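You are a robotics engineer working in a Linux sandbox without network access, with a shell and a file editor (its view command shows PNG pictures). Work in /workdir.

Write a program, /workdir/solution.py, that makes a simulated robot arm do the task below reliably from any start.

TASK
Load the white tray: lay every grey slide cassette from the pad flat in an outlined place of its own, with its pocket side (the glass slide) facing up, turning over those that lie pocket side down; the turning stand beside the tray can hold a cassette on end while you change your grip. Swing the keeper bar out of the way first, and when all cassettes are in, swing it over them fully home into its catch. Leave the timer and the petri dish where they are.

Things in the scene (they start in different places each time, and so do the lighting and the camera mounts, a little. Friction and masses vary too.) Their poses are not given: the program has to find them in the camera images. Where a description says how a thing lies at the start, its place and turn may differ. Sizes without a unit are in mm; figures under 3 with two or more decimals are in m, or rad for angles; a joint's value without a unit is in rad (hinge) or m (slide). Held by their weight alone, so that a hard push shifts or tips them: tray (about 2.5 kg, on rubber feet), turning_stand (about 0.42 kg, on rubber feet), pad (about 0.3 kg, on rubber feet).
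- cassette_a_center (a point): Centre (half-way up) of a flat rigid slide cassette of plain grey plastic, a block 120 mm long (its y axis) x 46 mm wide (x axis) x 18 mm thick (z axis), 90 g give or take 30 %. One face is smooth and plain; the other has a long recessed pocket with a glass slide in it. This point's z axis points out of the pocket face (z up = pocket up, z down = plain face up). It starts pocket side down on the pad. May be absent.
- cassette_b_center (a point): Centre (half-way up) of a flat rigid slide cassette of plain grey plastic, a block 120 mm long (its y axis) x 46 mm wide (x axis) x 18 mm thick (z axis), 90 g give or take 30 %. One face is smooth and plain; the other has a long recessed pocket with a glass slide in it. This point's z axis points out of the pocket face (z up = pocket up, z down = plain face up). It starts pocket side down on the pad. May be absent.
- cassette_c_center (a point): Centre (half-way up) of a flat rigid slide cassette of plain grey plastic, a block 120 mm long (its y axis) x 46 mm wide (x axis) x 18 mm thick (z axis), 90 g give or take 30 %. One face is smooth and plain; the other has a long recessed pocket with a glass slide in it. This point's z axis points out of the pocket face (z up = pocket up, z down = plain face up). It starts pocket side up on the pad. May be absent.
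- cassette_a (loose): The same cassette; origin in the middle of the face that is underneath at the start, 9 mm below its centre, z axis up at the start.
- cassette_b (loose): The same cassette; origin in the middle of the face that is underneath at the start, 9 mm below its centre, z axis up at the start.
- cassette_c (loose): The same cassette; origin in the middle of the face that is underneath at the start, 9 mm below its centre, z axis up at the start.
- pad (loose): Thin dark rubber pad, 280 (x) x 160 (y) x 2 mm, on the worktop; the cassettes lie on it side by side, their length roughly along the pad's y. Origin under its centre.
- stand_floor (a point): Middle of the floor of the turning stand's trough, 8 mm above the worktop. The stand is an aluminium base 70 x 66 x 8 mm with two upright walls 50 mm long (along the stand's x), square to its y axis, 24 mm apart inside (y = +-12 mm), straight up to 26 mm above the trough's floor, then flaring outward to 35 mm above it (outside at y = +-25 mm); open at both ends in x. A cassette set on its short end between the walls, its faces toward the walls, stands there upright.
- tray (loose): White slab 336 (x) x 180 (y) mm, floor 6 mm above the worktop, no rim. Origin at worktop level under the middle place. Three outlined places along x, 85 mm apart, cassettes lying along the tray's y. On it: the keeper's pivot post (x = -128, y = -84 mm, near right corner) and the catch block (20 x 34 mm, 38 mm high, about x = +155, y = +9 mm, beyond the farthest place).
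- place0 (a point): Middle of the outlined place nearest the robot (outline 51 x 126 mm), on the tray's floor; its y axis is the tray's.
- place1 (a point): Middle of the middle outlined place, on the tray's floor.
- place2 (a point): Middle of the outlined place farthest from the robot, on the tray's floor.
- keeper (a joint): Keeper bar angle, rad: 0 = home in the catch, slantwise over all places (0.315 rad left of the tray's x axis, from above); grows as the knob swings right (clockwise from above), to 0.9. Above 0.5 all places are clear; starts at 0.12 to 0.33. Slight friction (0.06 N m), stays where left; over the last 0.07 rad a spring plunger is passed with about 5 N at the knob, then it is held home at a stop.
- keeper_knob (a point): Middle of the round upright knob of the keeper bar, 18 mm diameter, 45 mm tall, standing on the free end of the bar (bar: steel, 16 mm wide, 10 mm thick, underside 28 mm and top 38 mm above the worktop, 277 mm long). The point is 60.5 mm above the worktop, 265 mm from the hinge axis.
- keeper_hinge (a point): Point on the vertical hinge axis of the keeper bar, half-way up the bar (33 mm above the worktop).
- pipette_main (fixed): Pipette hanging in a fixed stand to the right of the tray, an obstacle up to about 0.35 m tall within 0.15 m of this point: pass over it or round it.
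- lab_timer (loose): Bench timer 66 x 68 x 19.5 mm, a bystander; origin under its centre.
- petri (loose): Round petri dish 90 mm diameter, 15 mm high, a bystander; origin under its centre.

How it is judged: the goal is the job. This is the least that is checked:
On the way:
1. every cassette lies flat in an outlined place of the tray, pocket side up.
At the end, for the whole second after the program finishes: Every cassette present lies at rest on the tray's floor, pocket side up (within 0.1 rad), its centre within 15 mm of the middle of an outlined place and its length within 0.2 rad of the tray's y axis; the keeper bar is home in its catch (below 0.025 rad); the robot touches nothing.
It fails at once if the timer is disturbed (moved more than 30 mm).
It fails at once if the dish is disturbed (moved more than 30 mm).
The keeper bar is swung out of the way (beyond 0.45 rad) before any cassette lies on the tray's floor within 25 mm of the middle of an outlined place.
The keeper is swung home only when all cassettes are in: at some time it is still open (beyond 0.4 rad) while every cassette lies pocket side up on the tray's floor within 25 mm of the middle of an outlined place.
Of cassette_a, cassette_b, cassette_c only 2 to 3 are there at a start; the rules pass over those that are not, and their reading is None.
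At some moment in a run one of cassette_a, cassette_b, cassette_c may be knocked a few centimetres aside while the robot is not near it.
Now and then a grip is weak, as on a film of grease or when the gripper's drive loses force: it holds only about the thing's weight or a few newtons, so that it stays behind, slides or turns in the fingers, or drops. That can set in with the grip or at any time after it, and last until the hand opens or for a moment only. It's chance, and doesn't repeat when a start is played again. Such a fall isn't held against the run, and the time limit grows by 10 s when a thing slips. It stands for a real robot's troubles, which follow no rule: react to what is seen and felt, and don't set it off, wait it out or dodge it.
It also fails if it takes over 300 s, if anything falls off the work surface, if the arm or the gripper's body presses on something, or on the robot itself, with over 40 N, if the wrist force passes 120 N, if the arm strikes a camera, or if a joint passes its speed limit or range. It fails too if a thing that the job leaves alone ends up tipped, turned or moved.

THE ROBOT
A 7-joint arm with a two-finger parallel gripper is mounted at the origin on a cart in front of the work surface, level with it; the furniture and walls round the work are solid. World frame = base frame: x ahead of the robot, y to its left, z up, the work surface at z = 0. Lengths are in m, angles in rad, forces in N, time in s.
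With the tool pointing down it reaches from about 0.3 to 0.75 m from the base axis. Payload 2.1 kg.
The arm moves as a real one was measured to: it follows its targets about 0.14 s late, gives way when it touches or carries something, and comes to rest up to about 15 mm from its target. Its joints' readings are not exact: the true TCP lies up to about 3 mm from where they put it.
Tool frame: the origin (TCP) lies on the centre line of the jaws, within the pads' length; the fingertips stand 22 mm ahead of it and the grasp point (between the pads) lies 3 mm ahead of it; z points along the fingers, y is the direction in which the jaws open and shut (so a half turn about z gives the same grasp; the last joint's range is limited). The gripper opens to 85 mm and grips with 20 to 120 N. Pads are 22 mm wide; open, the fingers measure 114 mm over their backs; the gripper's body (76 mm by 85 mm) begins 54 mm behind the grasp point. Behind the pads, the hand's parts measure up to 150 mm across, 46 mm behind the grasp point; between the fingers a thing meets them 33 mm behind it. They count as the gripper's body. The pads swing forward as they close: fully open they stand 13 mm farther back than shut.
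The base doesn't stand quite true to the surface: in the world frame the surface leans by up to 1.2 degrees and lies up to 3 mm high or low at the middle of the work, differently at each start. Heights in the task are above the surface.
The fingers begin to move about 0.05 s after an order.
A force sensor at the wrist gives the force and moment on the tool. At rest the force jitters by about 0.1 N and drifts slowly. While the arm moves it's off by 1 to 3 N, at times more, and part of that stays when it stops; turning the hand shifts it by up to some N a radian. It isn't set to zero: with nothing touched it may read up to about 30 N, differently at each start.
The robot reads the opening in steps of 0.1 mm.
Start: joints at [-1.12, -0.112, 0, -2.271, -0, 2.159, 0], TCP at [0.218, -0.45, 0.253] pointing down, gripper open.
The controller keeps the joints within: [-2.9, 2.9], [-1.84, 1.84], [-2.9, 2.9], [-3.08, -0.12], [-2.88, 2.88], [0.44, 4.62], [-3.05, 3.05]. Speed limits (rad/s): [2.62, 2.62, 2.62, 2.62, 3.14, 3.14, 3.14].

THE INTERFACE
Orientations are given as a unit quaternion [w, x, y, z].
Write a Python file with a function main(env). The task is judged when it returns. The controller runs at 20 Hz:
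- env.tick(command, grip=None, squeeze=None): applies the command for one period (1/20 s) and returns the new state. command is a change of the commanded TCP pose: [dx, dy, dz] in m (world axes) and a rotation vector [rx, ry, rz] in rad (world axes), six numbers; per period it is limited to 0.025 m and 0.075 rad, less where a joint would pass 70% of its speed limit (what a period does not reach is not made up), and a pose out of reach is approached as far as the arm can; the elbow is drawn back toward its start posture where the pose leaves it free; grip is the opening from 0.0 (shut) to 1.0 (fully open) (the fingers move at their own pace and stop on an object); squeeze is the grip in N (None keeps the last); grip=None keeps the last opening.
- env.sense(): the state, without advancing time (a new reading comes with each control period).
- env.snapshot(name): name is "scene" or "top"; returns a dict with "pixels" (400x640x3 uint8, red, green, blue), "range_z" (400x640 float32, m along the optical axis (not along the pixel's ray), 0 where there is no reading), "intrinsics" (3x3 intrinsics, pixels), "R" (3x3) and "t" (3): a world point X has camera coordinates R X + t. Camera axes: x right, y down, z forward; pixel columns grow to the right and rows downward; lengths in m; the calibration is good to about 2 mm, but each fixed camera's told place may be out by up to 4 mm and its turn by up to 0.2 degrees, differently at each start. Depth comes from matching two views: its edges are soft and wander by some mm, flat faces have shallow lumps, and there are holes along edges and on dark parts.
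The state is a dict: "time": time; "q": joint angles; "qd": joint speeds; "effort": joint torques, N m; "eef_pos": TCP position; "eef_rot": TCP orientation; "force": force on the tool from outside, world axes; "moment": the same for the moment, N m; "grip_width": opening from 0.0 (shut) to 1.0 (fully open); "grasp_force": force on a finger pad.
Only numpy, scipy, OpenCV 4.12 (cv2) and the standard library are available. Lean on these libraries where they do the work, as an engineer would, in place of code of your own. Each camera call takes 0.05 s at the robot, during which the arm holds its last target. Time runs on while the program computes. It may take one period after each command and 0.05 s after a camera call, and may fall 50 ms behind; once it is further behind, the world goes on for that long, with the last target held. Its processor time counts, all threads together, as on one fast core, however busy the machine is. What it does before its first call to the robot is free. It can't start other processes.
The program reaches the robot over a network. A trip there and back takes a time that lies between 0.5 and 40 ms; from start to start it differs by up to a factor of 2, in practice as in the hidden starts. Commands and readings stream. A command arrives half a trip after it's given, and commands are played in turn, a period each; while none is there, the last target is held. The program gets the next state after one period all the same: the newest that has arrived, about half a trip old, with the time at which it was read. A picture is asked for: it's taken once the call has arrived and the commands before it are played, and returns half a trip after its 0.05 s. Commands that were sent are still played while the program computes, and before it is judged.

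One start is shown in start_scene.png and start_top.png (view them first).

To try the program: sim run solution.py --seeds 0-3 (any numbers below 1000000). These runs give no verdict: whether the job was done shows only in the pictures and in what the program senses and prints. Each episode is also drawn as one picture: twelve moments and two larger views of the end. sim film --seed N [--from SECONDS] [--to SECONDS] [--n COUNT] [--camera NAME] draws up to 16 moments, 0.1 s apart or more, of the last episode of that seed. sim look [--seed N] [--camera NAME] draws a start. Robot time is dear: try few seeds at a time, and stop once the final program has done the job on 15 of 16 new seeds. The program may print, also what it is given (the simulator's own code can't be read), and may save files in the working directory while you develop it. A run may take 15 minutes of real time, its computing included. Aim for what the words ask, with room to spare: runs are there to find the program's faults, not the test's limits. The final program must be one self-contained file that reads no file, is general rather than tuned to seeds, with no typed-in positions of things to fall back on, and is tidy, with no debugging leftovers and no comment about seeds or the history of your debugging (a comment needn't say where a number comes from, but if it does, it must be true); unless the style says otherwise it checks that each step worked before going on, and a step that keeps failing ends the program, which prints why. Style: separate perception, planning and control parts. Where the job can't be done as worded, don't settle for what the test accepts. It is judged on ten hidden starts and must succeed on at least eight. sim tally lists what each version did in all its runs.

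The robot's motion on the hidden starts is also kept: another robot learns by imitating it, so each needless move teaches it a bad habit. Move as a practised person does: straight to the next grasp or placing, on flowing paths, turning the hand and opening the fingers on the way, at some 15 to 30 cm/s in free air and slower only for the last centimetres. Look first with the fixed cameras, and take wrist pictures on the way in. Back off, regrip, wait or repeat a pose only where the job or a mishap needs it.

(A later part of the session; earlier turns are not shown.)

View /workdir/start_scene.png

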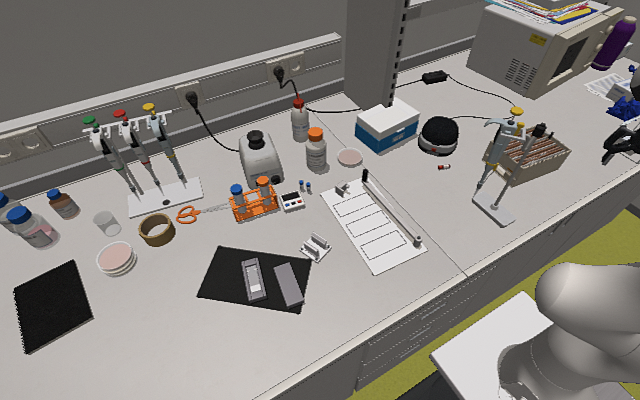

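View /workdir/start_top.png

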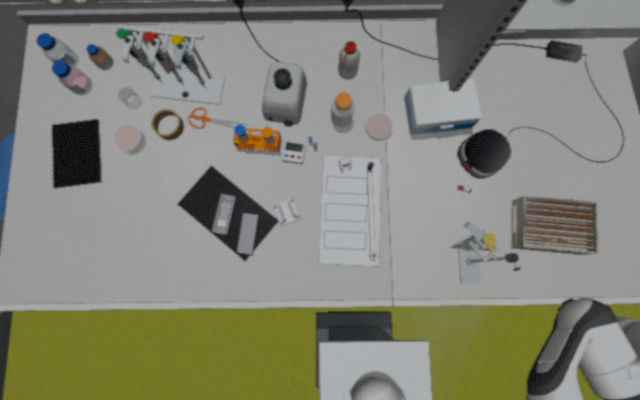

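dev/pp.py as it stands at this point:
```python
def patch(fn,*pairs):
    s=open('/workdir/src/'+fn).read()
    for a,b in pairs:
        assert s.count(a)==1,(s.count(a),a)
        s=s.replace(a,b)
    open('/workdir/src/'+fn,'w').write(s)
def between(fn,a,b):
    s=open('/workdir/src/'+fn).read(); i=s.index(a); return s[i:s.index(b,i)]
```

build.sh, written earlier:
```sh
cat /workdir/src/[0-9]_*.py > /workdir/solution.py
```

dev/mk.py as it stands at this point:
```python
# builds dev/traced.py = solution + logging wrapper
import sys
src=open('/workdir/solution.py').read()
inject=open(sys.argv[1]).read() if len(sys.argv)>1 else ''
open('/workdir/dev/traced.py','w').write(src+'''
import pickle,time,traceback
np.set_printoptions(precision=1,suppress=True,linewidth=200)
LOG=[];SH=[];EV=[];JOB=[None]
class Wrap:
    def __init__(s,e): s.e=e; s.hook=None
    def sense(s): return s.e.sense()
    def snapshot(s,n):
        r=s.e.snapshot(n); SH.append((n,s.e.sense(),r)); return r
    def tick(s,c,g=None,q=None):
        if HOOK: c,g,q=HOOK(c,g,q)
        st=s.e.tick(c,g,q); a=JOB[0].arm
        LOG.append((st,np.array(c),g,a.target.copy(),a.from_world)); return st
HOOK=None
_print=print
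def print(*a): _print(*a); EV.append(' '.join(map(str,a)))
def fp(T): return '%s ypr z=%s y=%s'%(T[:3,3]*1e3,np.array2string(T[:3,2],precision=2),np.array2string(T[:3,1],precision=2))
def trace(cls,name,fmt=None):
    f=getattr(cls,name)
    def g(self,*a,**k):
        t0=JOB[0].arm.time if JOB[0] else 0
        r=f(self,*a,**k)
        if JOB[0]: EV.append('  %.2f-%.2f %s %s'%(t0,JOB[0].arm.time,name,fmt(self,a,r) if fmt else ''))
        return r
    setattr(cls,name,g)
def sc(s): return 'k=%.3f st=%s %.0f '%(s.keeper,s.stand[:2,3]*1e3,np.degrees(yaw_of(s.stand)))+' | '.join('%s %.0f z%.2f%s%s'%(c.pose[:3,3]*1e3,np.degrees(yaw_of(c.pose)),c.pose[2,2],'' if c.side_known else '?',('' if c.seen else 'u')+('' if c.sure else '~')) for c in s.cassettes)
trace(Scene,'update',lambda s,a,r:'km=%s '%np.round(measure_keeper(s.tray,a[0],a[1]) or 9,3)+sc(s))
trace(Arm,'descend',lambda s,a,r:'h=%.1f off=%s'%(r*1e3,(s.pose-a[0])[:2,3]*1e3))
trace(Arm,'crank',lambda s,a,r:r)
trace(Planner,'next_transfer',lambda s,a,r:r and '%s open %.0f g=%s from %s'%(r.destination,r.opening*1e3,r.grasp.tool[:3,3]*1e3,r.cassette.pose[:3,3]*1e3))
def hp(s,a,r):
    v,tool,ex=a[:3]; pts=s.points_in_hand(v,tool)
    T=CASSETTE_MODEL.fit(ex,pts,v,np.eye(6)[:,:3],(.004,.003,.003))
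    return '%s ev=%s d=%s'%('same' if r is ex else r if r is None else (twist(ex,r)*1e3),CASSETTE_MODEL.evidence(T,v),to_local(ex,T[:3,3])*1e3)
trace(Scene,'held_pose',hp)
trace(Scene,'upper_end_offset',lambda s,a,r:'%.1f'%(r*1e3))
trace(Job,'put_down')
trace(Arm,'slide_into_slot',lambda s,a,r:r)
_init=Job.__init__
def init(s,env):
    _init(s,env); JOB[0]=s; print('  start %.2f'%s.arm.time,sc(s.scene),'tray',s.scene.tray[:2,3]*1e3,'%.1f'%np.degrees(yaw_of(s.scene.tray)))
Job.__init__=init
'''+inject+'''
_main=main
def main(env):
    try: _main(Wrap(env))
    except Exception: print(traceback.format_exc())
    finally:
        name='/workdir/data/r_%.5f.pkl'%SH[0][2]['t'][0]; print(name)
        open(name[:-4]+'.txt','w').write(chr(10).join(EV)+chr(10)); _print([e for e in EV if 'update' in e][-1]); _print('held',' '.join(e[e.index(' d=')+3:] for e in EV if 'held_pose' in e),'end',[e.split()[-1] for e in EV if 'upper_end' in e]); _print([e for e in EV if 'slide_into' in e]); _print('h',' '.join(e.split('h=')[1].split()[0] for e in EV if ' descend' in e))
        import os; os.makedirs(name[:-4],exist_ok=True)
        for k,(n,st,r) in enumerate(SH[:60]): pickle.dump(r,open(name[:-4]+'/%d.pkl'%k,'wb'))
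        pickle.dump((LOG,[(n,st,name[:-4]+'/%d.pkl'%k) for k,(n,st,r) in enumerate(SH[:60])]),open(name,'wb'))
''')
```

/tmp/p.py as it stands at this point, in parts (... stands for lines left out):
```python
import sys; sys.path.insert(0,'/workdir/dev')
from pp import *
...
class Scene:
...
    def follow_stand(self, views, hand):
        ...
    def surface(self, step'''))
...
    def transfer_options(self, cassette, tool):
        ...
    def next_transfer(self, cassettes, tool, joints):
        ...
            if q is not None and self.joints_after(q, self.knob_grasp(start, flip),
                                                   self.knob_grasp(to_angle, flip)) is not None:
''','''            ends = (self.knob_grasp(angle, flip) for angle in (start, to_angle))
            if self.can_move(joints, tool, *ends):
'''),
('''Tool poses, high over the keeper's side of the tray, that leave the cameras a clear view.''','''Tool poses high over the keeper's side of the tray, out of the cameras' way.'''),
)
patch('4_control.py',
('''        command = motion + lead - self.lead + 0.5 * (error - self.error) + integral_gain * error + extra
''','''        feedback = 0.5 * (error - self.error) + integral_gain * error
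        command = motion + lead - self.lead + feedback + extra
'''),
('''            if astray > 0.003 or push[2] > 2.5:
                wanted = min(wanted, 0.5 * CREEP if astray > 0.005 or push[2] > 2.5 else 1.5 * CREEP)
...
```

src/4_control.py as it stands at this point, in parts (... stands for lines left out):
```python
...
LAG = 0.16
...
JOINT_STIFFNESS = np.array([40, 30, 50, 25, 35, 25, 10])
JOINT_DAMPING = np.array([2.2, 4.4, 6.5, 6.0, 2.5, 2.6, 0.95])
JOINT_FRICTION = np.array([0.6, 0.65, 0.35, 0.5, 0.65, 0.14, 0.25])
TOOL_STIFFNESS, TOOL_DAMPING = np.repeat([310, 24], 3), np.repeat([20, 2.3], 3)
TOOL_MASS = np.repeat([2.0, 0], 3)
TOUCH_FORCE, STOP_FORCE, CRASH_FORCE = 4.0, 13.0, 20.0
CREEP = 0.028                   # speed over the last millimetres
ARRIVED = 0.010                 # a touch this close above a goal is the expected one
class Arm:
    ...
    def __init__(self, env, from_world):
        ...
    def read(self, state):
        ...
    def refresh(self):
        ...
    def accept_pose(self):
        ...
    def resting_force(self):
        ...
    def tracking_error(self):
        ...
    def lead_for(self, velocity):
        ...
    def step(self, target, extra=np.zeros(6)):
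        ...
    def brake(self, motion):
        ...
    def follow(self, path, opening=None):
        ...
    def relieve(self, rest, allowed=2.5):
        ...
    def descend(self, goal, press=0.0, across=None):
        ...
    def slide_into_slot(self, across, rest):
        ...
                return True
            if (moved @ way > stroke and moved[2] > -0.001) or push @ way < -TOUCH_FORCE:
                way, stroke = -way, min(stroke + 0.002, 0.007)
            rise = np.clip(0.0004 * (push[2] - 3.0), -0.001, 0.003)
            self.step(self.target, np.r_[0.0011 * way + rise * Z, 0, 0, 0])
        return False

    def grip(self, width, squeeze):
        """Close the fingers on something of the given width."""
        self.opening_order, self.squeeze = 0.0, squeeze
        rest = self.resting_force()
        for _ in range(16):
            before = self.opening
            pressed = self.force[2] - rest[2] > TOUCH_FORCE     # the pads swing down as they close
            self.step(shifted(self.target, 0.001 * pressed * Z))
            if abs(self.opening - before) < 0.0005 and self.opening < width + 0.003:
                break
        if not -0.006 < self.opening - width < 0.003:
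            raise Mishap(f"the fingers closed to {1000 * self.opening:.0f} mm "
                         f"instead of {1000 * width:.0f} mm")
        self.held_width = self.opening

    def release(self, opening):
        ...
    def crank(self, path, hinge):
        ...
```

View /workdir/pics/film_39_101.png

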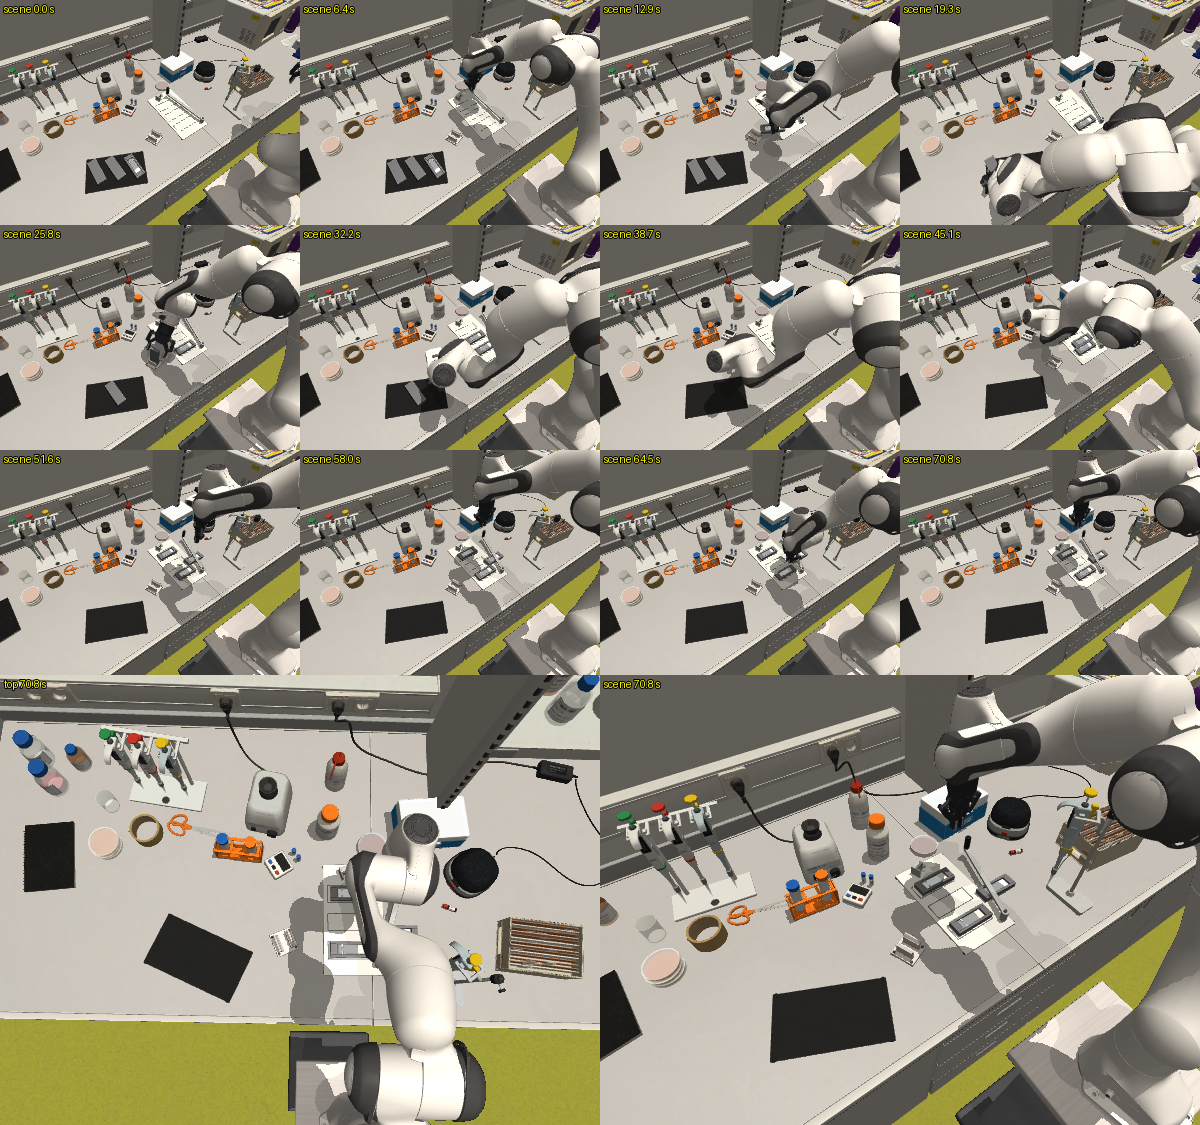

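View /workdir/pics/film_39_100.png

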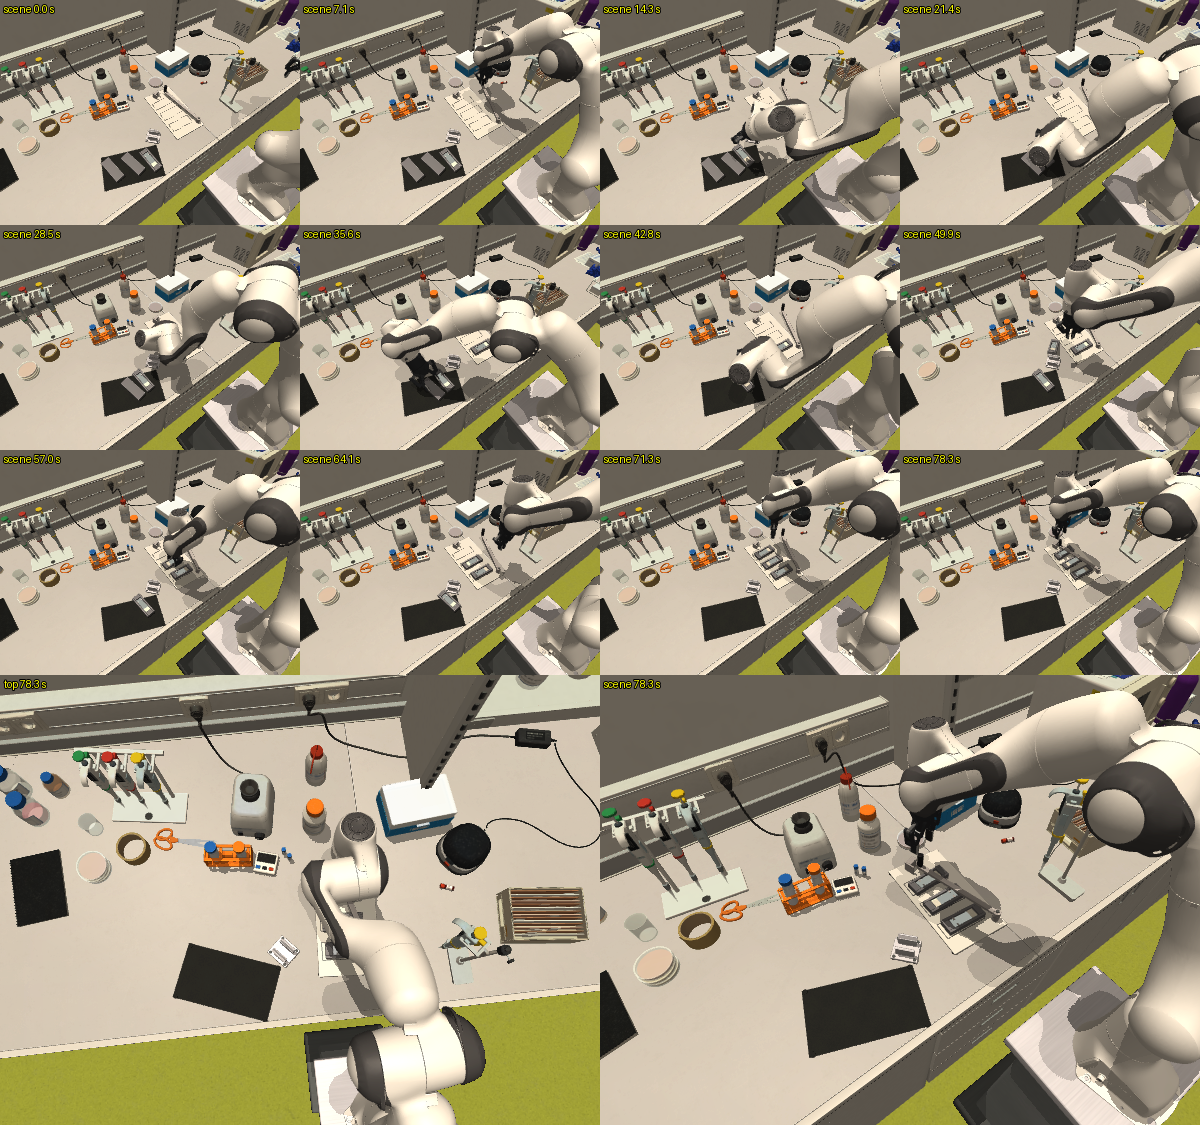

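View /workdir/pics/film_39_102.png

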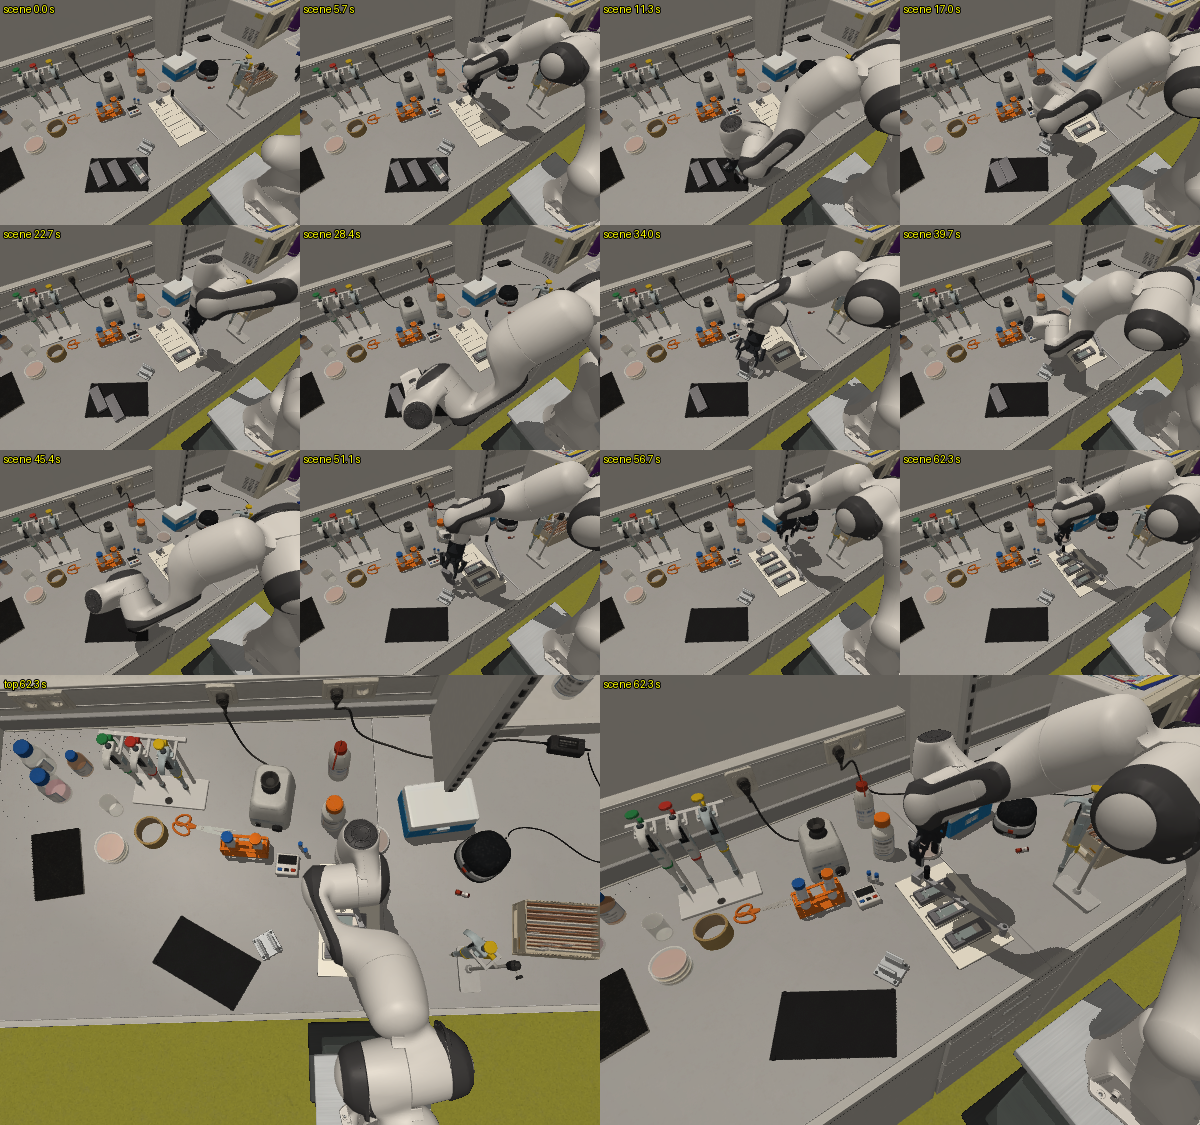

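```bash
cd /workdir && sed -i "s/^trace(Job,'put_down')/trace(Job,'put_down')\ntrace(Planner,'nudge',lambda s,a,r:r and '%s start %s push %s'%(r[0].pose[:3,3]*1e3,r[1][:3,3]*1e3,r[2]*1e3))/" dev/mk.py && python3 dev/mk.py && sim run dev/traced.py --seeds 100-101 | tee /tmp/o.txt; for f in $(grep -o 'data/r_[0-9.]*[0-9]' /tmp/o.txt); do echo; cut -c1-200 $f.txt; done
```

```text
seed 100: ran (71.98 s, 2.28 s of it while the program computed)
  peaks (forces smoothed over 0.04 s; joint_speed as a share of its limit): {'wrist_N': 12.35, 'joint_speed': 0.6}
  printed:
      start 0.55 k=0.152 st=[460.9 207.1] 43 [429.  463.1  11. ] -82 z-1.00 | [398.8 370.7  11. ] -77 z-1.00 | [367.2 292.   11. ] 93 z1.00 tray [529.8  26.8] -3.6
    9.8 s: the cassette is not where it was
    31.8 s: a finger landed on something
    34.1 s: a finger landed on something
    37.1 s: a finger landed on something
    54.2 s: a cassette was hemmed in and had to be pushed
    Done: every cassette is in the tray and the keeper is home.
    /workdir/data/r_0.45431.pkl
      70.58-70.58 update km=-0.006 k=-0.006 st=[460.9 207.1] 43 [444.9  26.4  15. ] -5 z1.00 | [530.1  20.6  15. ] 174 z1.00 | [608.   17.5  15. ] -178 z1.00
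    held [-3.9  1.2  2.3] [-1.  -1.2  0.9] [ 6.  -4.4  0.9] [ 1.7  4.2 -0.7] [ 0.9  9.1 -0.4] end ['1.5', '0.2']
    ['  19.65-20.10 slide_into_slot True', '  41.52-42.07 slide_into_slot True']
    h 1.1 0.5 -1.7 0.4 -4.0 14.6 14.8 11.6 4.6 -4.7 0.7 -3.7 1.2 1.1 -0.2 1.1
seed 101: ran (70.59 s, 3.67 s of it while the program computed)
  peaks (forces smoothed over 0.04 s; joint_speed as a share of its limit): {'wrist_N': 8.19, 'joint_speed': 0.57}
  printed:
      start 0.53 k=0.153 st=[485.9 204.2] 24 [479.6 531.4  11. ] -89 z-1.00 | [408.3 370.9  11. ] 92 z1.00 | [448.1 451.8  11. ] -84 z-1.00 tray [552.9  12.8] 1.4
    50.3 s: a cassette was hemmed in and had to be pushed
    52.8 s: no cassette can be grasped or pushed free
    54.7 s: no cassette can be grasped or pushed free
    56.5 s: no cassette can be grasped or pushed free
    58.4 s: no cassette can be grasped or pushed free
    64.2 s: a cassette was hemmed in and had to be pushed
    66.7 s: no cassette can be grasped or pushed free
    68.5 s: no cassette can be grasped or pushed free
    68.9 s: no cassette can be grasped or pushed free
    69.1 s: no cassette can be grasped or pushed free
    Stopped: too many setbacks in a row, the last: no cassette can be grasped or pushed free
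    /workdir/data/r_0.46049.pkl
      69.12-69.12 update km=0.625 k=0.611 st=[485.9 204.2] 24 [468.7  10.1  15. ] -179 z1.00 | [636.9  12.9  15. ] 1 z1.00 | [ 505.7 -124.5    9. ] -178 z1.00
    held [-2.3  4.  -2. ] [-0.6 -0.1  0.9] [ 2.9  2.9 -1.5] [ 1.6  0.6 -1.1] [ 0.6  2.2 -0.7] end ['1.6', '0.6']
    []
    h 1.2 0.9 -1.2 1.2 -3.1 0.9 -2.9 1.0 -3.5 0.9 -3.3 0.8 1.1
seed 100 drawn, picture: /workdir/pics/film_41_100.png
seed 101 drawn, picture: /workdir/pics/film_41_101.png
2 run

  start 0.55 k=0.152 st=[460.9 207.1] 43 [429.  463.1  11. ] -82 z-1.00 | [398.8 370.7  11. ] -77 z-1.00 | [367.2 292.   11. ] 93 z1.00 tray [529.8  26.8] -3.6
  4.52-5.37 descend h=1.1 off=[ 0.4 -1.7]
  5.77-7.02 crank False
  7.17-7.17 update km=0.654 k=0.605 st=[460.9 207.1] 43 [429.  463.1  11. ] -82 z-1.00 | [398.8 370.7  11. ] -77 z-1.00 | [367.2 292.   11. ] 93 z1.00
  7.17-7.17 next_transfer tray open 57 g=[ 0.   0.  12.4] from [367.2 292.   11. ]
  9.80-9.80 update km=0.651 k=0.605 st=[460.9 207.1] 43 [429.  463.1  11. ] -82 z-1.00 | [398.8 370.7  11. ] -77 z-1.00 | [405.8 307.3  11. ] 95 z1.00?~
9.8 s: the cassette is not where it was
  9.97-9.97 update km=0.631 k=0.605 st=[460.9 207.1] 43 [429.  463.1  11. ] -82 z-1.00 | [398.8 370.7  11. ] -77 z-1.00 | [407.4 312.3  11. ] 87 z1.00?~
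  12.33-12.33 update km=0.639 k=0.605 st=[460.9 207.1] 43 [429.  463.1  11. ] -82 z-1.00 | [398.8 370.7  11. ] -77 z-1.00 | [406.9 307.   11. ] 95 z1.00
  12.33-12.33 next_transfer stand open 66 g=[  0.   13.9 -14.5] from [429.  463.1  11. ]
  15.35-15.35 update km=0.639 k=0.605 st=[460.9 207.1] 43 [429.  463.1  11. ] -82 z-1.00 | [398.8 370.7  11. ] -77 z-1.00 | [406.9 307.   11. ] 95 z1.00
  15.35-16.05 descend h=0.5 off=[-0.5 -1. ]
  18.95-18.95 held_pose same ev=(13, 3) d=[-3.9  1.2  2.3]
  18.95-18.95 update km=0.652 k=0.605 st=[460.9 207.1] 43 [398.8 370.7  11. ] -77 z-1.00 | [406.9 307.   11. ] 95 z1.00
  18.95-18.95 upper_end_offset 1.5
  19.65-20.10 slide_into_slot True
  18.95-20.80 descend h=-1.7 off=[-4.   3.1]
  20.90-20.90 next_transfer tray open 82 g=[ 0.  13.9 14.5] from [456.3 210.7  68. ]
  23.06-23.06 update km=0.656 k=0.605 st=[460.9 207.1] 43 [398.8 370.7  11. ] -77 z-1.00 | [406.9 307.   11. ] 95 z1.00 | [456.3 210.7  68. ] 43 z0.00
  23.06-23.81 descend h=0.4 off=[-0.8  2. ]
  26.71-26.71 held_pose same ev=(137, 0) d=[-1.  -1.2  0.9]
  26.71-26.71 update km=0.637 k=0.605 st=[460.9 207.1] 43 [398.8 370.7  11. ] -77 z-1.00 | [406.9 307.   11. ] 95 z1.00
  26.71-27.76 descend h=-4.0 off=[ 1.  -0.4]
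  27.92-27.92 update km=9 k=0.605 st=[460.9 207.1] 43 [398.8 370.7  11. ] -77 z-1.00 | [406.9 307.   11. ] 95 z1.00 | [446.   31.8  15. ] -4 z1.00u
  27.92-27.92 next_transfer tray open 54 g=[ 0.   0.  12.4] from [406.9 307.   11. ]
  30.38-30.38 update km=9 k=0.605 st=[460.9 207.1] 43 [398.8 370.7  11. ] -77 z-1.00 | [406.9 307.   11. ] 95 z1.00 | [446.   31.8  15. ] -4 z1.00u
  30.38-31.33 descend h=14.6 off=[-1.9  0.4]
31.8 s: a finger landed on something
  31.94-31.94 update km=0.655 k=0.605 st=[460.9 207.1] 43 [398.8 370.7  11. ] -77 z-1.00 | [406.7 308.7  11. ] 96 z1.00 | [444.9  26.4  15. ] -5 z1.00
  31.94-31.94 next_transfer tray open 54 g=[  0.  -16.   12.4] from [406.7 308.7  11. ]
  32.53-32.53 update km=9 k=0.605 st=[460.9 207.1] 43 [398.8 370.7  11. ] -77 z-1.00 | [405.7 307.3  11. ] 97 z1.00 | [444.9  26.4  15. ] -5 z1.00
  32.53-33.58 descend h=14.8 off=[-0.4 -0.4]
34.1 s: a finger landed on something
  34.19-34.19 update km=0.659 k=0.605 st=[460.9 207.1] 43 [398.8 370.7  11. ] -77 z-1.00 | [406.4 307.7  11. ] 96 z1.00 | [444.9  26.4  15. ] -5 z1.00
  34.19-34.19 next_transfer stand open 54 g=[  0.  -27.9 -14.5] from [398.8 370.7  11. ]
  35.58-35.58 update km=9 k=0.605 st=[460.9 207.1] 43 [398.8 370.7  11. ] -77 z-1.00 | [406.1 306.5  11. ] 94 z1.00 | [444.9  26.4  15. ] -5 z1.00
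  35.58-36.63 descend h=11.6 off=[-2.3 -0.8]
37.1 s: a finger landed on something
  37.24-37.24 update km=0.626 k=0.605 st=[460.9 207.1] 43 [399.4 371.9  11. ] -77 z-1.00 | [406.7 307.2  11. ] 96 z1.00 | [444.9  26.4  15. ] -5 z1.00
  37.24-37.24 next_transfer stand open 54 g=[  0.  -13.9 -14.5] from [399.4 371.9  11. ]
  37.67-37.67 update km=9 k=0.605 st=[460.9 207.1] 43 [398.4 371.9  11. ] -77 z-1.00 | [406.5 308.3  11. ] 97 z1.00 | [444.9  26.4  15. ] -5 z1.00
  37.67-38.27 descend h=4.6 off=[-2.4 -0.5]
  40.72-40.72 held_pose same ev=(16, 3) d=[ 6.  -4.4  0.9]
  40.72-40.72 update km=0.628 k=0.605 st=[460.9 207.1] 43 [406.5 308.3  11. ] 97 z1.00 | [444.9  26.4  15. ] -5 z1.00
  40.72-40.72 upper_end_offset 0.2
  41.52-42.07 slide_into_slot True
  40.72-42.87 descend h=-4.7 off=[-3.5  3.7]
  42.97-42.97 next_transfer tray open 82 g=[  0.  -13.9  14.5] from [457.3 210.8  68. ]
  44.92-44.92 update km=0.654 k=0.605 st=[460.9 207.1] 43 [405.8 306.8  11. ] 95 z1.00 | [444.9  26.4  15. ] -5 z1.00 | [457.3 210.8  68. ] -137 z-0.00
  44.92-45.67 descend h=0.7 off=[-0.7  2. ]
  48.58-48.58 held_pose same ev=(149, 0) d=[ 1.7  4.2 -0.7]
  48.58-48.58 update km=0.637 k=0.605 st=[460.9 207.1] 43 [408.6 305.1  11. ] 92 z1.00 | [444.9  26.4  15. ] -5 z1.00
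  48.58-49.58 descend h=-3.7 off=[ 1.4 -1.3]
  49.73-49.73 update km=9 k=0.605 st=[460.9 207.1] 43 [407.5 306.8  11. ] 95 z1.00 | [444.9  26.4  15. ] -5 z1.00 | [531.3  25.5  15. ] 176 z1.00u
  49.73-49.73 next_transfer None
  49.73-49.73 nudge [407.5 306.8  11. ] start [403.7 352.7  29.9] push [  3.5 -41.9   0. ]
  52.41-53.31 descend h=1.2 off=[-1.1 -0.7]
54.2 s: a cassette was hemmed in and had to be pushed
  54.27-54.27 update km=0.631 k=0.605 st=[460.9 207.1] 43 [444.9  26.4  15. ] -5 z1.00 | [530.1  20.6  15. ] 174 z1.00
  56.99-56.99 update km=0.653 k=0.605 st=[460.9 207.1] 43 [444.9  26.4  15. ] -5 z1.00 | [530.1  20.6  15. ] 174 z1.00 | [408.7 269.8  11. ] 97 z1.00
  56.99-56.99 next_transfer tray open 66 g=[ 0.   0.  12.4] from [408.7 269.8  11. ]
  59.10-59.10 update km=9 k=0.605 st=[460.9 207.1] 43 [444.9  26.4  15. ] -5 z1.00 | [530.1  20.6  15. ] 174 z1.00 | [408.7 269.8  11. ] 97 z1.00
  59.10-59.85 descend h=1.1 off=[-0.2  0.1]
  62.55-62.55 held_pose same ev=(134, 13) d=[ 0.9  9.1 -0.4]
  62.55-62.55 update km=0.655 k=0.605 st=[460.9 207.1] 43 [444.9  26.4  15. ] -5 z1.00 | [530.1  20.6  15. ] 174 z1.00
  62.55-63.35 descend h=-0.2 off=[-0.5  0.7]
  63.51-63.51 update km=0.656 k=0.605 st=[460.9 207.1] 43 [444.9  26.4  15. ] -5 z1.00 | [530.1  20.6  15. ] 174 z1.00 | [611.2  22.4  15. ] 176 z1.00
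  65.76-66.61 descend h=1.1 off=[-0.9  0.5]
  66.72-66.72 update km=0.655 k=0.605 st=[460.9 207.1] 43 [444.9  26.4  15. ] -5 z1.00 | [530.1  20.6  15. ] 174 z1.00 | [608.   17.5  15. ] -178 z1.00
  67.17-68.37 crank False
  68.37-69.52 crank False
  70.58-70.58 update km=-0.006 k=-0.006 st=[460.9 207.1] 43 [444.9  26.4  15. ] -5 z1.00 | [530.1  20.6  15. ] 174 z1.00 | [608.   17.5  15. ] -178 z1.00
Done: every cassette is in the tray and the keeper is home.
/workdir/data/r_0.45431.pkl

  start 0.53 k=0.153 st=[485.9 204.2] 24 [479.6 531.4  11. ] -89 z-1.00 | [408.3 370.9  11. ] 92 z1.00 | [448.1 451.8  11. ] -84 z-1.00 tray [552.9  12.8] 1.4
  4.55-5.35 descend h=1.2 off=[ 0.8 -1.3]
  5.75-7.00 crank False
  7.16-7.16 update km=0.616 k=0.611 st=[485.9 204.2] 24 [479.6 531.4  11. ] -89 z-1.00 | [408.3 370.9  11. ] 92 z1.00 | [448.1 451.8  11. ] -84 z-1.00
  7.16-7.16 next_transfer tray open 66 g=[ 0.   0.  12.4] from [408.3 370.9  11. ]
  10.07-10.07 update km=9 k=0.611 st=[485.9 204.2] 24 [479.6 531.4  11. ] -89 z-1.00 | [408.3 370.9  11. ] 92 z1.00 | [448.1 451.8  11. ] -84 z-1.00
  10.07-10.82 descend h=0.9 off=[-0.3 -0.9]
  13.48-13.48 held_pose same ev=(147, 0) d=[-2.3  4.  -2. ]
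  13.48-13.48 update km=9 k=0.611 st=[485.9 204.2] 24 [479.6 531.4  11. ] -89 z-1.00 | [448.1 451.8  11. ] -84 z-1.00
  13.48-14.43 descend h=-1.2 off=[ 0.7 -0.6]
  14.60-14.60 update km=9 k=0.611 st=[485.9 204.2] 24 [479.6 531.4  11. ] -89 z-1.00 | [448.1 451.8  11. ] -84 z-1.00 | [468.7  10.1  15. ] -179 z1.00
  14.60-14.60 next_transfer stand open 66 g=[  0.   13.9 -14.5] from [479.6 531.4  11. ]
  17.91-17.91 update km=0.595 k=0.611 st=[485.9 204.2] 24 [479.6 531.4  11. ] -89 z-1.00 | [448.1 451.8  11. ] -84 z-1.00 | [468.7  10.1  15. ] -179 z1.00
  17.91-18.56 descend h=1.2 off=[-0.7 -1.1]
  21.48-21.48 held_pose same ev=(14, 2) d=[-0.6 -0.1  0.9]
  21.48-21.48 update km=0.602 k=0.611 st=[485.9 204.2] 24 [448.1 451.8  11. ] -84 z-1.00 | [468.7  10.1  15. ] -179 z1.00
  21.48-21.48 upper_end_offset 1.6
  21.48-22.98 descend h=-3.1 off=[ 0.5 -0.3]
  23.07-23.07 next_transfer tray open 82 g=[ 0.  13.9 14.5] from [486.1 204.5  68. ]
  25.18-25.18 update km=0.625 k=0.611 st=[485.9 204.2] 24 [448.1 451.8  11. ] -84 z-1.00 | [468.7  10.1  15. ] -179 z1.00 | [486.1 204.5  68. ] 24 z0.00
  25.18-25.98 descend h=0.9 off=[0.  0.6]
  28.89-28.89 held_pose same ev=(143, 0) d=[ 2.9  2.9 -1.5]
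  28.89-28.89 update km=0.614 k=0.611 st=[485.9 204.2] 24 [448.1 451.8  11. ] -84 z-1.00 | [468.7  10.1  15. ] -179 z1.00
  28.89-29.79 descend h=-2.9 off=[ 0.5 -1. ]
  29.96-29.96 update km=9 k=0.611 st=[485.9 204.2] 24 [448.1 451.8  11. ] -84 z-1.00 | [468.7  10.1  15. ] -179 z1.00 | [553.5  11.7  15. ] 1 z1.00u
  29.96-29.96 next_transfer stand open 66 g=[  0.   13.9 -14.5] from [448.1 451.8  11. ]
  33.00-33.00 update km=0.606 k=0.611 st=[485.9 204.2] 24 [448.1 451.8  11. ] -84 z-1.00 | [468.7  10.1  15. ] -179 z1.00 | [517.6  -5.2  15. ] 5 z1.00
  33.00-33.76 descend h=1.0 off=[-2.2  0.2]
  36.67-36.67 held_pose same ev=(14, 2) d=[ 1.6  0.6 -1.1]
  36.67-36.67 update km=0.613 k=0.611 st=[485.9 204.2] 24 [468.7  10.1  15. ] -179 z1.00 | [517.6  -5.2  15. ] 5 z1.00
  36.67-36.67 upper_end_offset 0.6
  36.67-38.27 descend h=-3.5 off=[ 0.7 -0.5]
  38.38-38.38 next_transfer tray open 82 g=[ 0.  13.9 14.5] from [486.5 203.9  68. ]
  40.48-40.48 update km=0.619 k=0.611 st=[485.9 204.2] 24 [468.7  10.1  15. ] -179 z1.00 | [515.   -5.5  15. ] -1 z1.00 | [486.5 203.9  68. ] 24 z0.00
  40.48-41.23 descend h=0.9 off=[-0.7  0.4]
  44.19-44.19 held_pose same ev=(146, 0) d=[ 0.6  2.2 -0.7]
  44.19-44.19 update km=0.599 k=0.611 st=[485.9 204.2] 24 [468.7  10.1  15. ] -179 z1.00 | [515.   -5.5  15. ] -1 z1.00
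  44.19-45.39 descend h=-3.3 off=[ 1.9 -1.8]
  45.55-45.55 update km=9 k=0.611 st=[485.9 204.2] 24 [468.7  10.1  15. ] -179 z1.00 | [515.   -5.5  15. ] -1 z1.00 | [636.9  12.9  15. ] 1 z1.00u
  45.55-45.55 next_transfer None
  45.55-45.55 nudge [515.   -5.5  15. ] start [516.9  77.5  33.9] push [  -2.3 -102.     0. ]
  47.94-48.54 descend h=0.8 off=[-4.2  0.3]
50.3 s: a cassette was hemmed in and had to be pushed
  50.41-50.41 update km=0.617 k=0.611 st=[485.9 204.2] 24 [468.7  10.1  15. ] -179 z1.00 | [636.9  12.9  15. ] 1 z1.00 | [516.6 -94.9  14.8] -8 z0.99?~
  52.82-52.82 update km=0.612 k=0.611 st=[485.9 204.2] 24 [468.7  10.1  15. ] -179 z1.00 | [636.9  12.9  15. ] 1 z1.00 | [508.4 -97.8   9. ] 7 z1.00~
  52.82-52.82 next_transfer None
  52.82-52.82 nudge None
52.8 s: no cassette can be grasped or pushed free
  53.04-53.04 update km=0.606 k=0.611 st=[485.9 204.2] 24 [468.7  10.1  15. ] -179 z1.00 | [636.9  12.9  15. ] 1 z1.00 | [504.3 -98.7   9. ] 11 z1.00~
  54.67-54.67 update km=0.616 k=0.611 st=[485.9 204.2] 24 [468.7  10.1  15. ] -179 z1.00 | [636.9  12.9  15. ] 1 z1.00 | [504.3 -98.7   9. ] 11 z1.00~
  54.67-54.67 next_transfer None
  54.67-54.67 nudge None
54.7 s: no cassette can be grasped or pushed free
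  54.91-54.91 update km=0.621 k=0.611 st=[485.9 204.2] 24 [468.7  10.1  15. ] -179 z1.00 | [636.9  12.9  15. ] 1 z1.00 | [507.1 -94.2   9. ] 5 z1.00~
  56.53-56.53 update km=0.606 k=0.611 st=[485.9 204.2] 24 [468.7  10.1  15. ] -179 z1.00 | [636.9  12.9  15. ] 1 z1.00 | [507.1 -94.2   9. ] 5 z1.00~
  56.53-56.53 next_transfer None
  56.53-56.53 nudge None
56.5 s: no cassette can be grasped or pushed free
  56.77-56.77 update km=0.617 k=0.611 st=[485.9 204.2] 24 [468.7  10.1  15. ] -179 z1.00 | [636.9  12.9  15. ] 1 z1.00 | [507.1 -94.2   9. ] 5 z1.00~
  58.41-58.41 update km=0.623 k=0.611 st=[485.9 204.2] 24 [468.7  10.1  15. ] -179 z1.00 | [636.9  12.9  15. ] 1 z1.00 | [507.1 -94.2   9. ] 5 z1.00~
  58.41-58.41 next_transfer None
  58.41-58.41 nudge None
58.4 s: no cassette can be grasped or pushed free
  58.64-58.64 update km=0.62 k=0.611 st=[485.9 204.2] 24 [468.7  10.1  15. ] -179 z1.00 | [636.9  12.9  15. ] 1 z1.00 | [506.5 -96.5   9. ] 4 z1.00~
  60.27-60.27 update km=0.611 k=0.611 st=[485.9 204.2] 24 [468.7  10.1  15. ] -179 z1.00 | [636.9  12.9  15. ] 1 z1.00 | [512.1 -95.5   9. ] 177 z1.00~
  60.27-60.27 next_transfer None
  60.27-60.27 nudge [512.1 -95.5   9. ] start [515.8 -12.6  33.9] push [ -1.9 -42.    0. ]
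  62.61-63.36 descend h=1.1 off=[-0.7  1.1]
64.2 s: a cassette was hemmed in and had to be pushed
  64.33-64.33 update km=9 k=0.611 st=[485.9 204.2] 24 [468.7  10.1  15. ] -179 z1.00 | [636.9  12.9  15. ] 1 z1.00 | [ 542.3 -162.2    9. ] 85 z1.00?~
  66.73-66.73 update km=0.61 k=0.611 st=[485.9 204.2] 24 [468.7  10.1  15. ] -179 z1.00 | [636.9  12.9  15. ] 1 z1.00 | [ 506.8 -124.5    9. ] 2 z1.00
  66.73-66.73 next_transfer None
  66.73-66.73 nudge None
66.7 s: no cassette can be grasped or pushed free
  66.94-66.94 update km=0.612 k=0.611 st=[485.9 204.2] 24 [468.7  10.1  15. ] -179 z1.00 | [636.9  12.9  15. ] 1 z1.00 | [ 512.7 -120.7   10.4] 4 z1.00~
  68.55-68.55 update km=0.619 k=0.611 st=[485.9 204.2] 24 [468.7  10.1  15. ] -179 z1.00 | [636.9  12.9  15. ] 1 z1.00 | [ 508.7 -123.7    9. ] 177 z1.00~
  68.55-68.55 next_transfer None
  68.55-68.55 nudge None
68.5 s: no cassette can be grasped or pushed free
  68.88-68.88 update km=0.617 k=0.611 st=[485.9 204.2] 24 [468.7  10.1  15. ] -179 z1.00 | [636.9  12.9  15. ] 1 z1.00 | [ 505.7 -124.1    9. ] -178 z1.00
  68.88-68.88 next_transfer None
  68.88-68.88 nudge None
68.9 s: no cassette can be grasped or pushed free
  69.12-69.12 update km=0.625 k=0.611 st=[485.9 204.2] 24 [468.7  10.1  15. ] -179 z1.00 | [636.9  12.9  15. ] 1 z1.00 | [ 505.7 -124.5    9. ] -178 z1.00
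  69.12-69.12 next_transfer None
  69.12-69.12 nudge None
69.1 s: no cassette can be grasped or pushed free
Stopped: too many setbacks in a row, the last: no cassette can be grasped or pushed free
/workdir/data/r_0.46049.pkl
```

```bash
cd /workdir && cat > /tmp/p.py <<'E'
import sys; sys.path.insert(0,'/workdir/dev')
from pp import *
patch('4_control.py',('''    def grip(self''','''    def drag(self, path, rest):
        """Follow a level path while the fingertips bear down lightly on what is under them."""
        for target in 3 * path[:1] + path + 4 * path[-1:]:
            push = self.force - rest
            if np.linalg.norm(push[:2]) > STOP_FORCE:
                break
            rise = np.clip(0.0004 * (push[2] - DRAG_LOAD), -0.0015, 0.003)
            self.step(shifted(target, (self.pose - target)[2, 3] * Z), np.r_[rise * Z, 0, 0, 0])
        self.relieve(rest)

    def grip(self'''),('CREEP = ','DRAG_LOAD = 6.0\nCREEP = '))
E
python3 /tmp/p.py && sh dev/build.sh && cat > dev/inj3.py <<'E'
def tryd(j,c,local):
    arm=j.arm; T=c.pose; op=0.045; yaw=np.arctan2(T[1,1],T[0,1])-np.pi/2
    st=pose((*T[:2,3],T[2,3]+.009+fingertip_reach(op)),turn(yaw*Z)@POINTING_DOWN)
    st=min((st,st@HALF_TURN),key=lambda S:travel_between(arm.target,S))
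    j.travel(st,op,least_drop=.02); rest=arm.resting_force(); h=arm.descend(st,press=.01)
    push=T[:3,:3]@local; n=len(LOG); p0=arm.pose
    arm.drag(timed(straight(arm.target,push),top_speed=.06),rest)
    F=np.array([l[0]['force'] for l in LOG[n:]])-rest
    print('up',T[2,2].round(),'h',round(h*1e3,1),'hand',(arm.pose-p0)[:3,3]*1e3,'\nFl',F@unit(push),'\nFz',F[:,2]); j.scene.cassettes.remove(c); j.withdraw(.03)
    j.travel(j.planner.lookouts(arm.pose)[0],end_speed=0.); j.look()
    d=min(j.scene.cassettes,key=lambda d:distance(d.pose,T)); print('moved',(d.pose-T)[:3,3]*1e3,'wanted',push*1e3,'yaw',np.degrees(yaw_of(d.pose)-yaw_of(T)).round())
def run(j):
    j.open_keeper()
    for up in (-1,1):
        cs=[c for c in j.scene.cassettes if c.pose[2,2]*up>0]
        if cs: tryd(j,cs[0],np.array([0,.03,0]) if up<0 else np.array([.02,0,0]))
    j.transfer([c for c in j.scene.cassettes if c.pose[2,2]>0] or j.scene.cassettes)
    c=[c for c in j.scene.cassettes if j.planner.is_loaded(c)][0]
    tryd(j,c,np.array([.04*np.sign(c.pose[0,0]),0,0]))
Job.run=run
E
python3 dev/mk.py dev/inj3.py && sim run dev/traced.py --seeds 101-102
```

```text
seed 101: ran (39.68 s, 0.87 s of it while the program computed)
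  peaks (forces smoothed over 0.04 s; joint_speed as a share of its limit): {'wrist_N': 10.63, 'joint_speed': 0.46}
  printed:
      start 0.57 k=0.153 st=[485.9 204.2] 24 [479.6 531.4  11. ] -89 z-1.00 | [408.3 370.9  11. ] 92 z1.00 | [448.1 451.8  11. ] -84 z-1.00 tray [552.9  12.8] 1.4
    up -1.0 h 2.0 hand [-27.9   2.2   0.1] 
    Fl [ 0.8  0.8  1.2  1.1  1.1  0.5  0.5 -0.2 -1.2 -2.6 -3.1 -3.  -3.4 -2.8 -2.5 -2.6 -2.9 -2.8 -1.9 -2.3 -2.4 -2.3 -2.2 -1.9 -1.7 -1.6 -1.4 -1.1 -0.9 -0.6] 
    Fz [4.6 4.7 5.2 5.5 6.  6.5 7.7 6.9 6.6 6.1 6.1 6.3 6.5 6.5 6.2 4.8 5.8 5.1 5.  6.2 6.2 6.8 6.4 5.8 5.3 4.6 4.1 3.8 3.4 3. ]
    moved [-27.6   2.2   0. ] wanted [-30.   -0.4  -0. ] yaw 1.0
    up 1.0 h 1.4 hand [-0.3 17.5  0.2] 
    Fl [-1.2 -1.1 -1.  -1.2 -1.2 -1.6 -2.6 -3.3 -2.4 -1.1 -1.5 -1.  -0.7 -5.2 -0.8 -0.6 -6.1 -0.6 -4.7 -0.7] 
    Fz [ 5.1  5.5  6.2  6.2  6.2  6.3  6.5  6.2  1.9  0.   0.7  0.  -0.3 11.   0.3  0.3 13.   0.2  9.1  1.1]
    moved [0.4 1.1 0. ] wanted [-0.9 20.   0. ] yaw -1.0
    up 1.0 h 0.5 hand [39.4  0.6  0.1] 
    Fl [-0.9 -1.  -1.1 -1.7 -2.1 -2.4 -2.5 -2.6 -2.4 -2.6 -2.6 -2.3 -2.8 -2.4 -2.5 -2.2 -2.2 -1.5 -2.7 -1.8 -1.4 -1.8 -1.9 -2.1 -2.1 -2.  -2.1 -2.2 -2.2 -1.8 -1.5 -0.9 -0.8] 
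    Fz [3.  3.  3.7 4.9 5.7 6.1 5.2 5.5 5.7 6.1 6.7 6.9 6.5 5.9 5.6 6.2 7.8 7.5 7.1 7.  7.  6.8 6.8 6.5 6.3 5.9 5.9 6.3 6.4 5.6 4.7 4.  3.7]
    moved [40.8 -1.8  0. ] wanted [40.  1.  0.] yaw -0.0
    Done: every cassette is in the tray and the keeper is home.
    /workdir/data/r_0.46049.pkl
      38.23-38.23 update km=0.609 k=0.611 st=[485.9 204.2] 24 [448.1 451.8  11. ] -84 z-1.00 | [405.3 509.9  11. ] -85 z-1.00 | [509.7   8.9  15. ] -179 z1.00
    held [-1.4  3.6 -1.4] end []
    []
    h 1.2 2.0 1.4 0.2 -1.4 0.5
seed 102: ran (38.2 s, 0.89 s of it while the program computed)
  peaks (forces smoothed over 0.04 s; joint_speed as a share of its limit): {'wrist_N': 11.81, 'joint_speed': 0.46}
  printed:
      start 0.56 k=0.255 st=[467.8 286. ] 25 [428.4 468.   11. ] -91 z-1.00 | [377.4 381.4  11. ] 93 z1.00 | [466.1 540.3  11. ] -92 z-1.00 tray [527.2  55.1] -3.4
    up -1.0 h 0.8 hand [-26.7   2.4  -0. ] 
    Fl [ 1.3  1.2  1.4  1.1  0.5 -0.1 -0.7 -1.6 -2.8 -3.6 -3.9 -4.1 -4.7 -5.1 -4.4 -3.2 -3.5 -3.5 -3.1 -4.1 -4.4 -4.2 -3.7 -3.1 -2.9 -2.8 -2.1 -1.8 -1.5 -1.4] 
    Fz [5.4 5.8 5.9 5.5 5.4 4.6 3.8 3.7 3.6 3.4 4.  4.5 4.6 4.8 5.1 4.4 4.7 4.9 4.6 4.9 5.1 5.6 5.7 5.1 4.3 3.5 3.1 2.7 2.3 2. ]
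    moved [ 6.3 31.1  0. ] wanted [-30.    0.4   0. ] yaw -4.0
    up 1.0 h 0.6 hand [-0.9 15.2 -0. ] 
    Fl [-2.5 -2.6 -2.3 -2.3 -2.4 -2.4 -2.8 -3.5 -2.1 -1.3 -0.6 -0.3  0.2 -0.9 -3.2 -0.8 -8.  -4.5 -4.4 -4.2 -3.8 -3.9 -3.9 -3.4 -2.6 -1.9 -1. ] 
    Fz [ 3.4  4.1  4.9  5.2  5.4  5.3  5.1  5.1  0.8 -0.4 -0.4 -0.1 -0.2 -0.2  2.4  1.  16.7  6.2  5.6  4.9  5.4  6.2  6.7  6.2  4.7  3.   1.8]
    moved [-0.2  0.8  0. ] wanted [-1. 20.  0.] yaw 0.0
    up 1.0 h 1.1 hand [40.1 -1.5  0.3] 
    Fl [-1.8 -1.  -1.5 -1.8 -1.9 -2.1 -2.6 -1.8 -2.1 -2.5 -2.4 -3.  -2.  -2.7 -1.8 -2.3 -2.  -1.8 -1.4 -1.6 -2.5 -1.9 -1.7 -1.4 -1.6 -1.6 -1.6 -1.4 -0.8 -0.3 -0. ] 
    Fz [6.5 3.1 5.4 5.7 5.7 5.  4.9 5.7 5.7 5.8 5.6 5.6 5.5 6.  5.7 4.8 5.4 6.  7.2 7.3 6.7 6.8 6.2 5.9 5.6 5.5 5.5 4.6 3.2 2.5 1.9]
    moved [35.6 -3.9  0. ] wanted [39.9 -2.4  0. ] yaw -168.0
    Done: every cassette is in the tray and the keeper is home.
    /workdir/data/r_0.46903.pkl
      36.78-36.78 update km=0.639 k=0.610 st=[467.8 286. ] 25 [466.1 540.3  11. ] -92 z-1.00 | [434.7 499.1  11. ] -94 z-1.00 | [479.3  56.3  15. ] 9 z1.00
    held [-0.8  6.4 -1.5] end []
    []
    h 1.4 0.8 0.6 0.1 -1.2 1.1
seed 101 drawn, picture: /workdir/pics/film_43_101.png
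seed 102 drawn, picture: /workdir/pics/film_43_102.png
2 run
```

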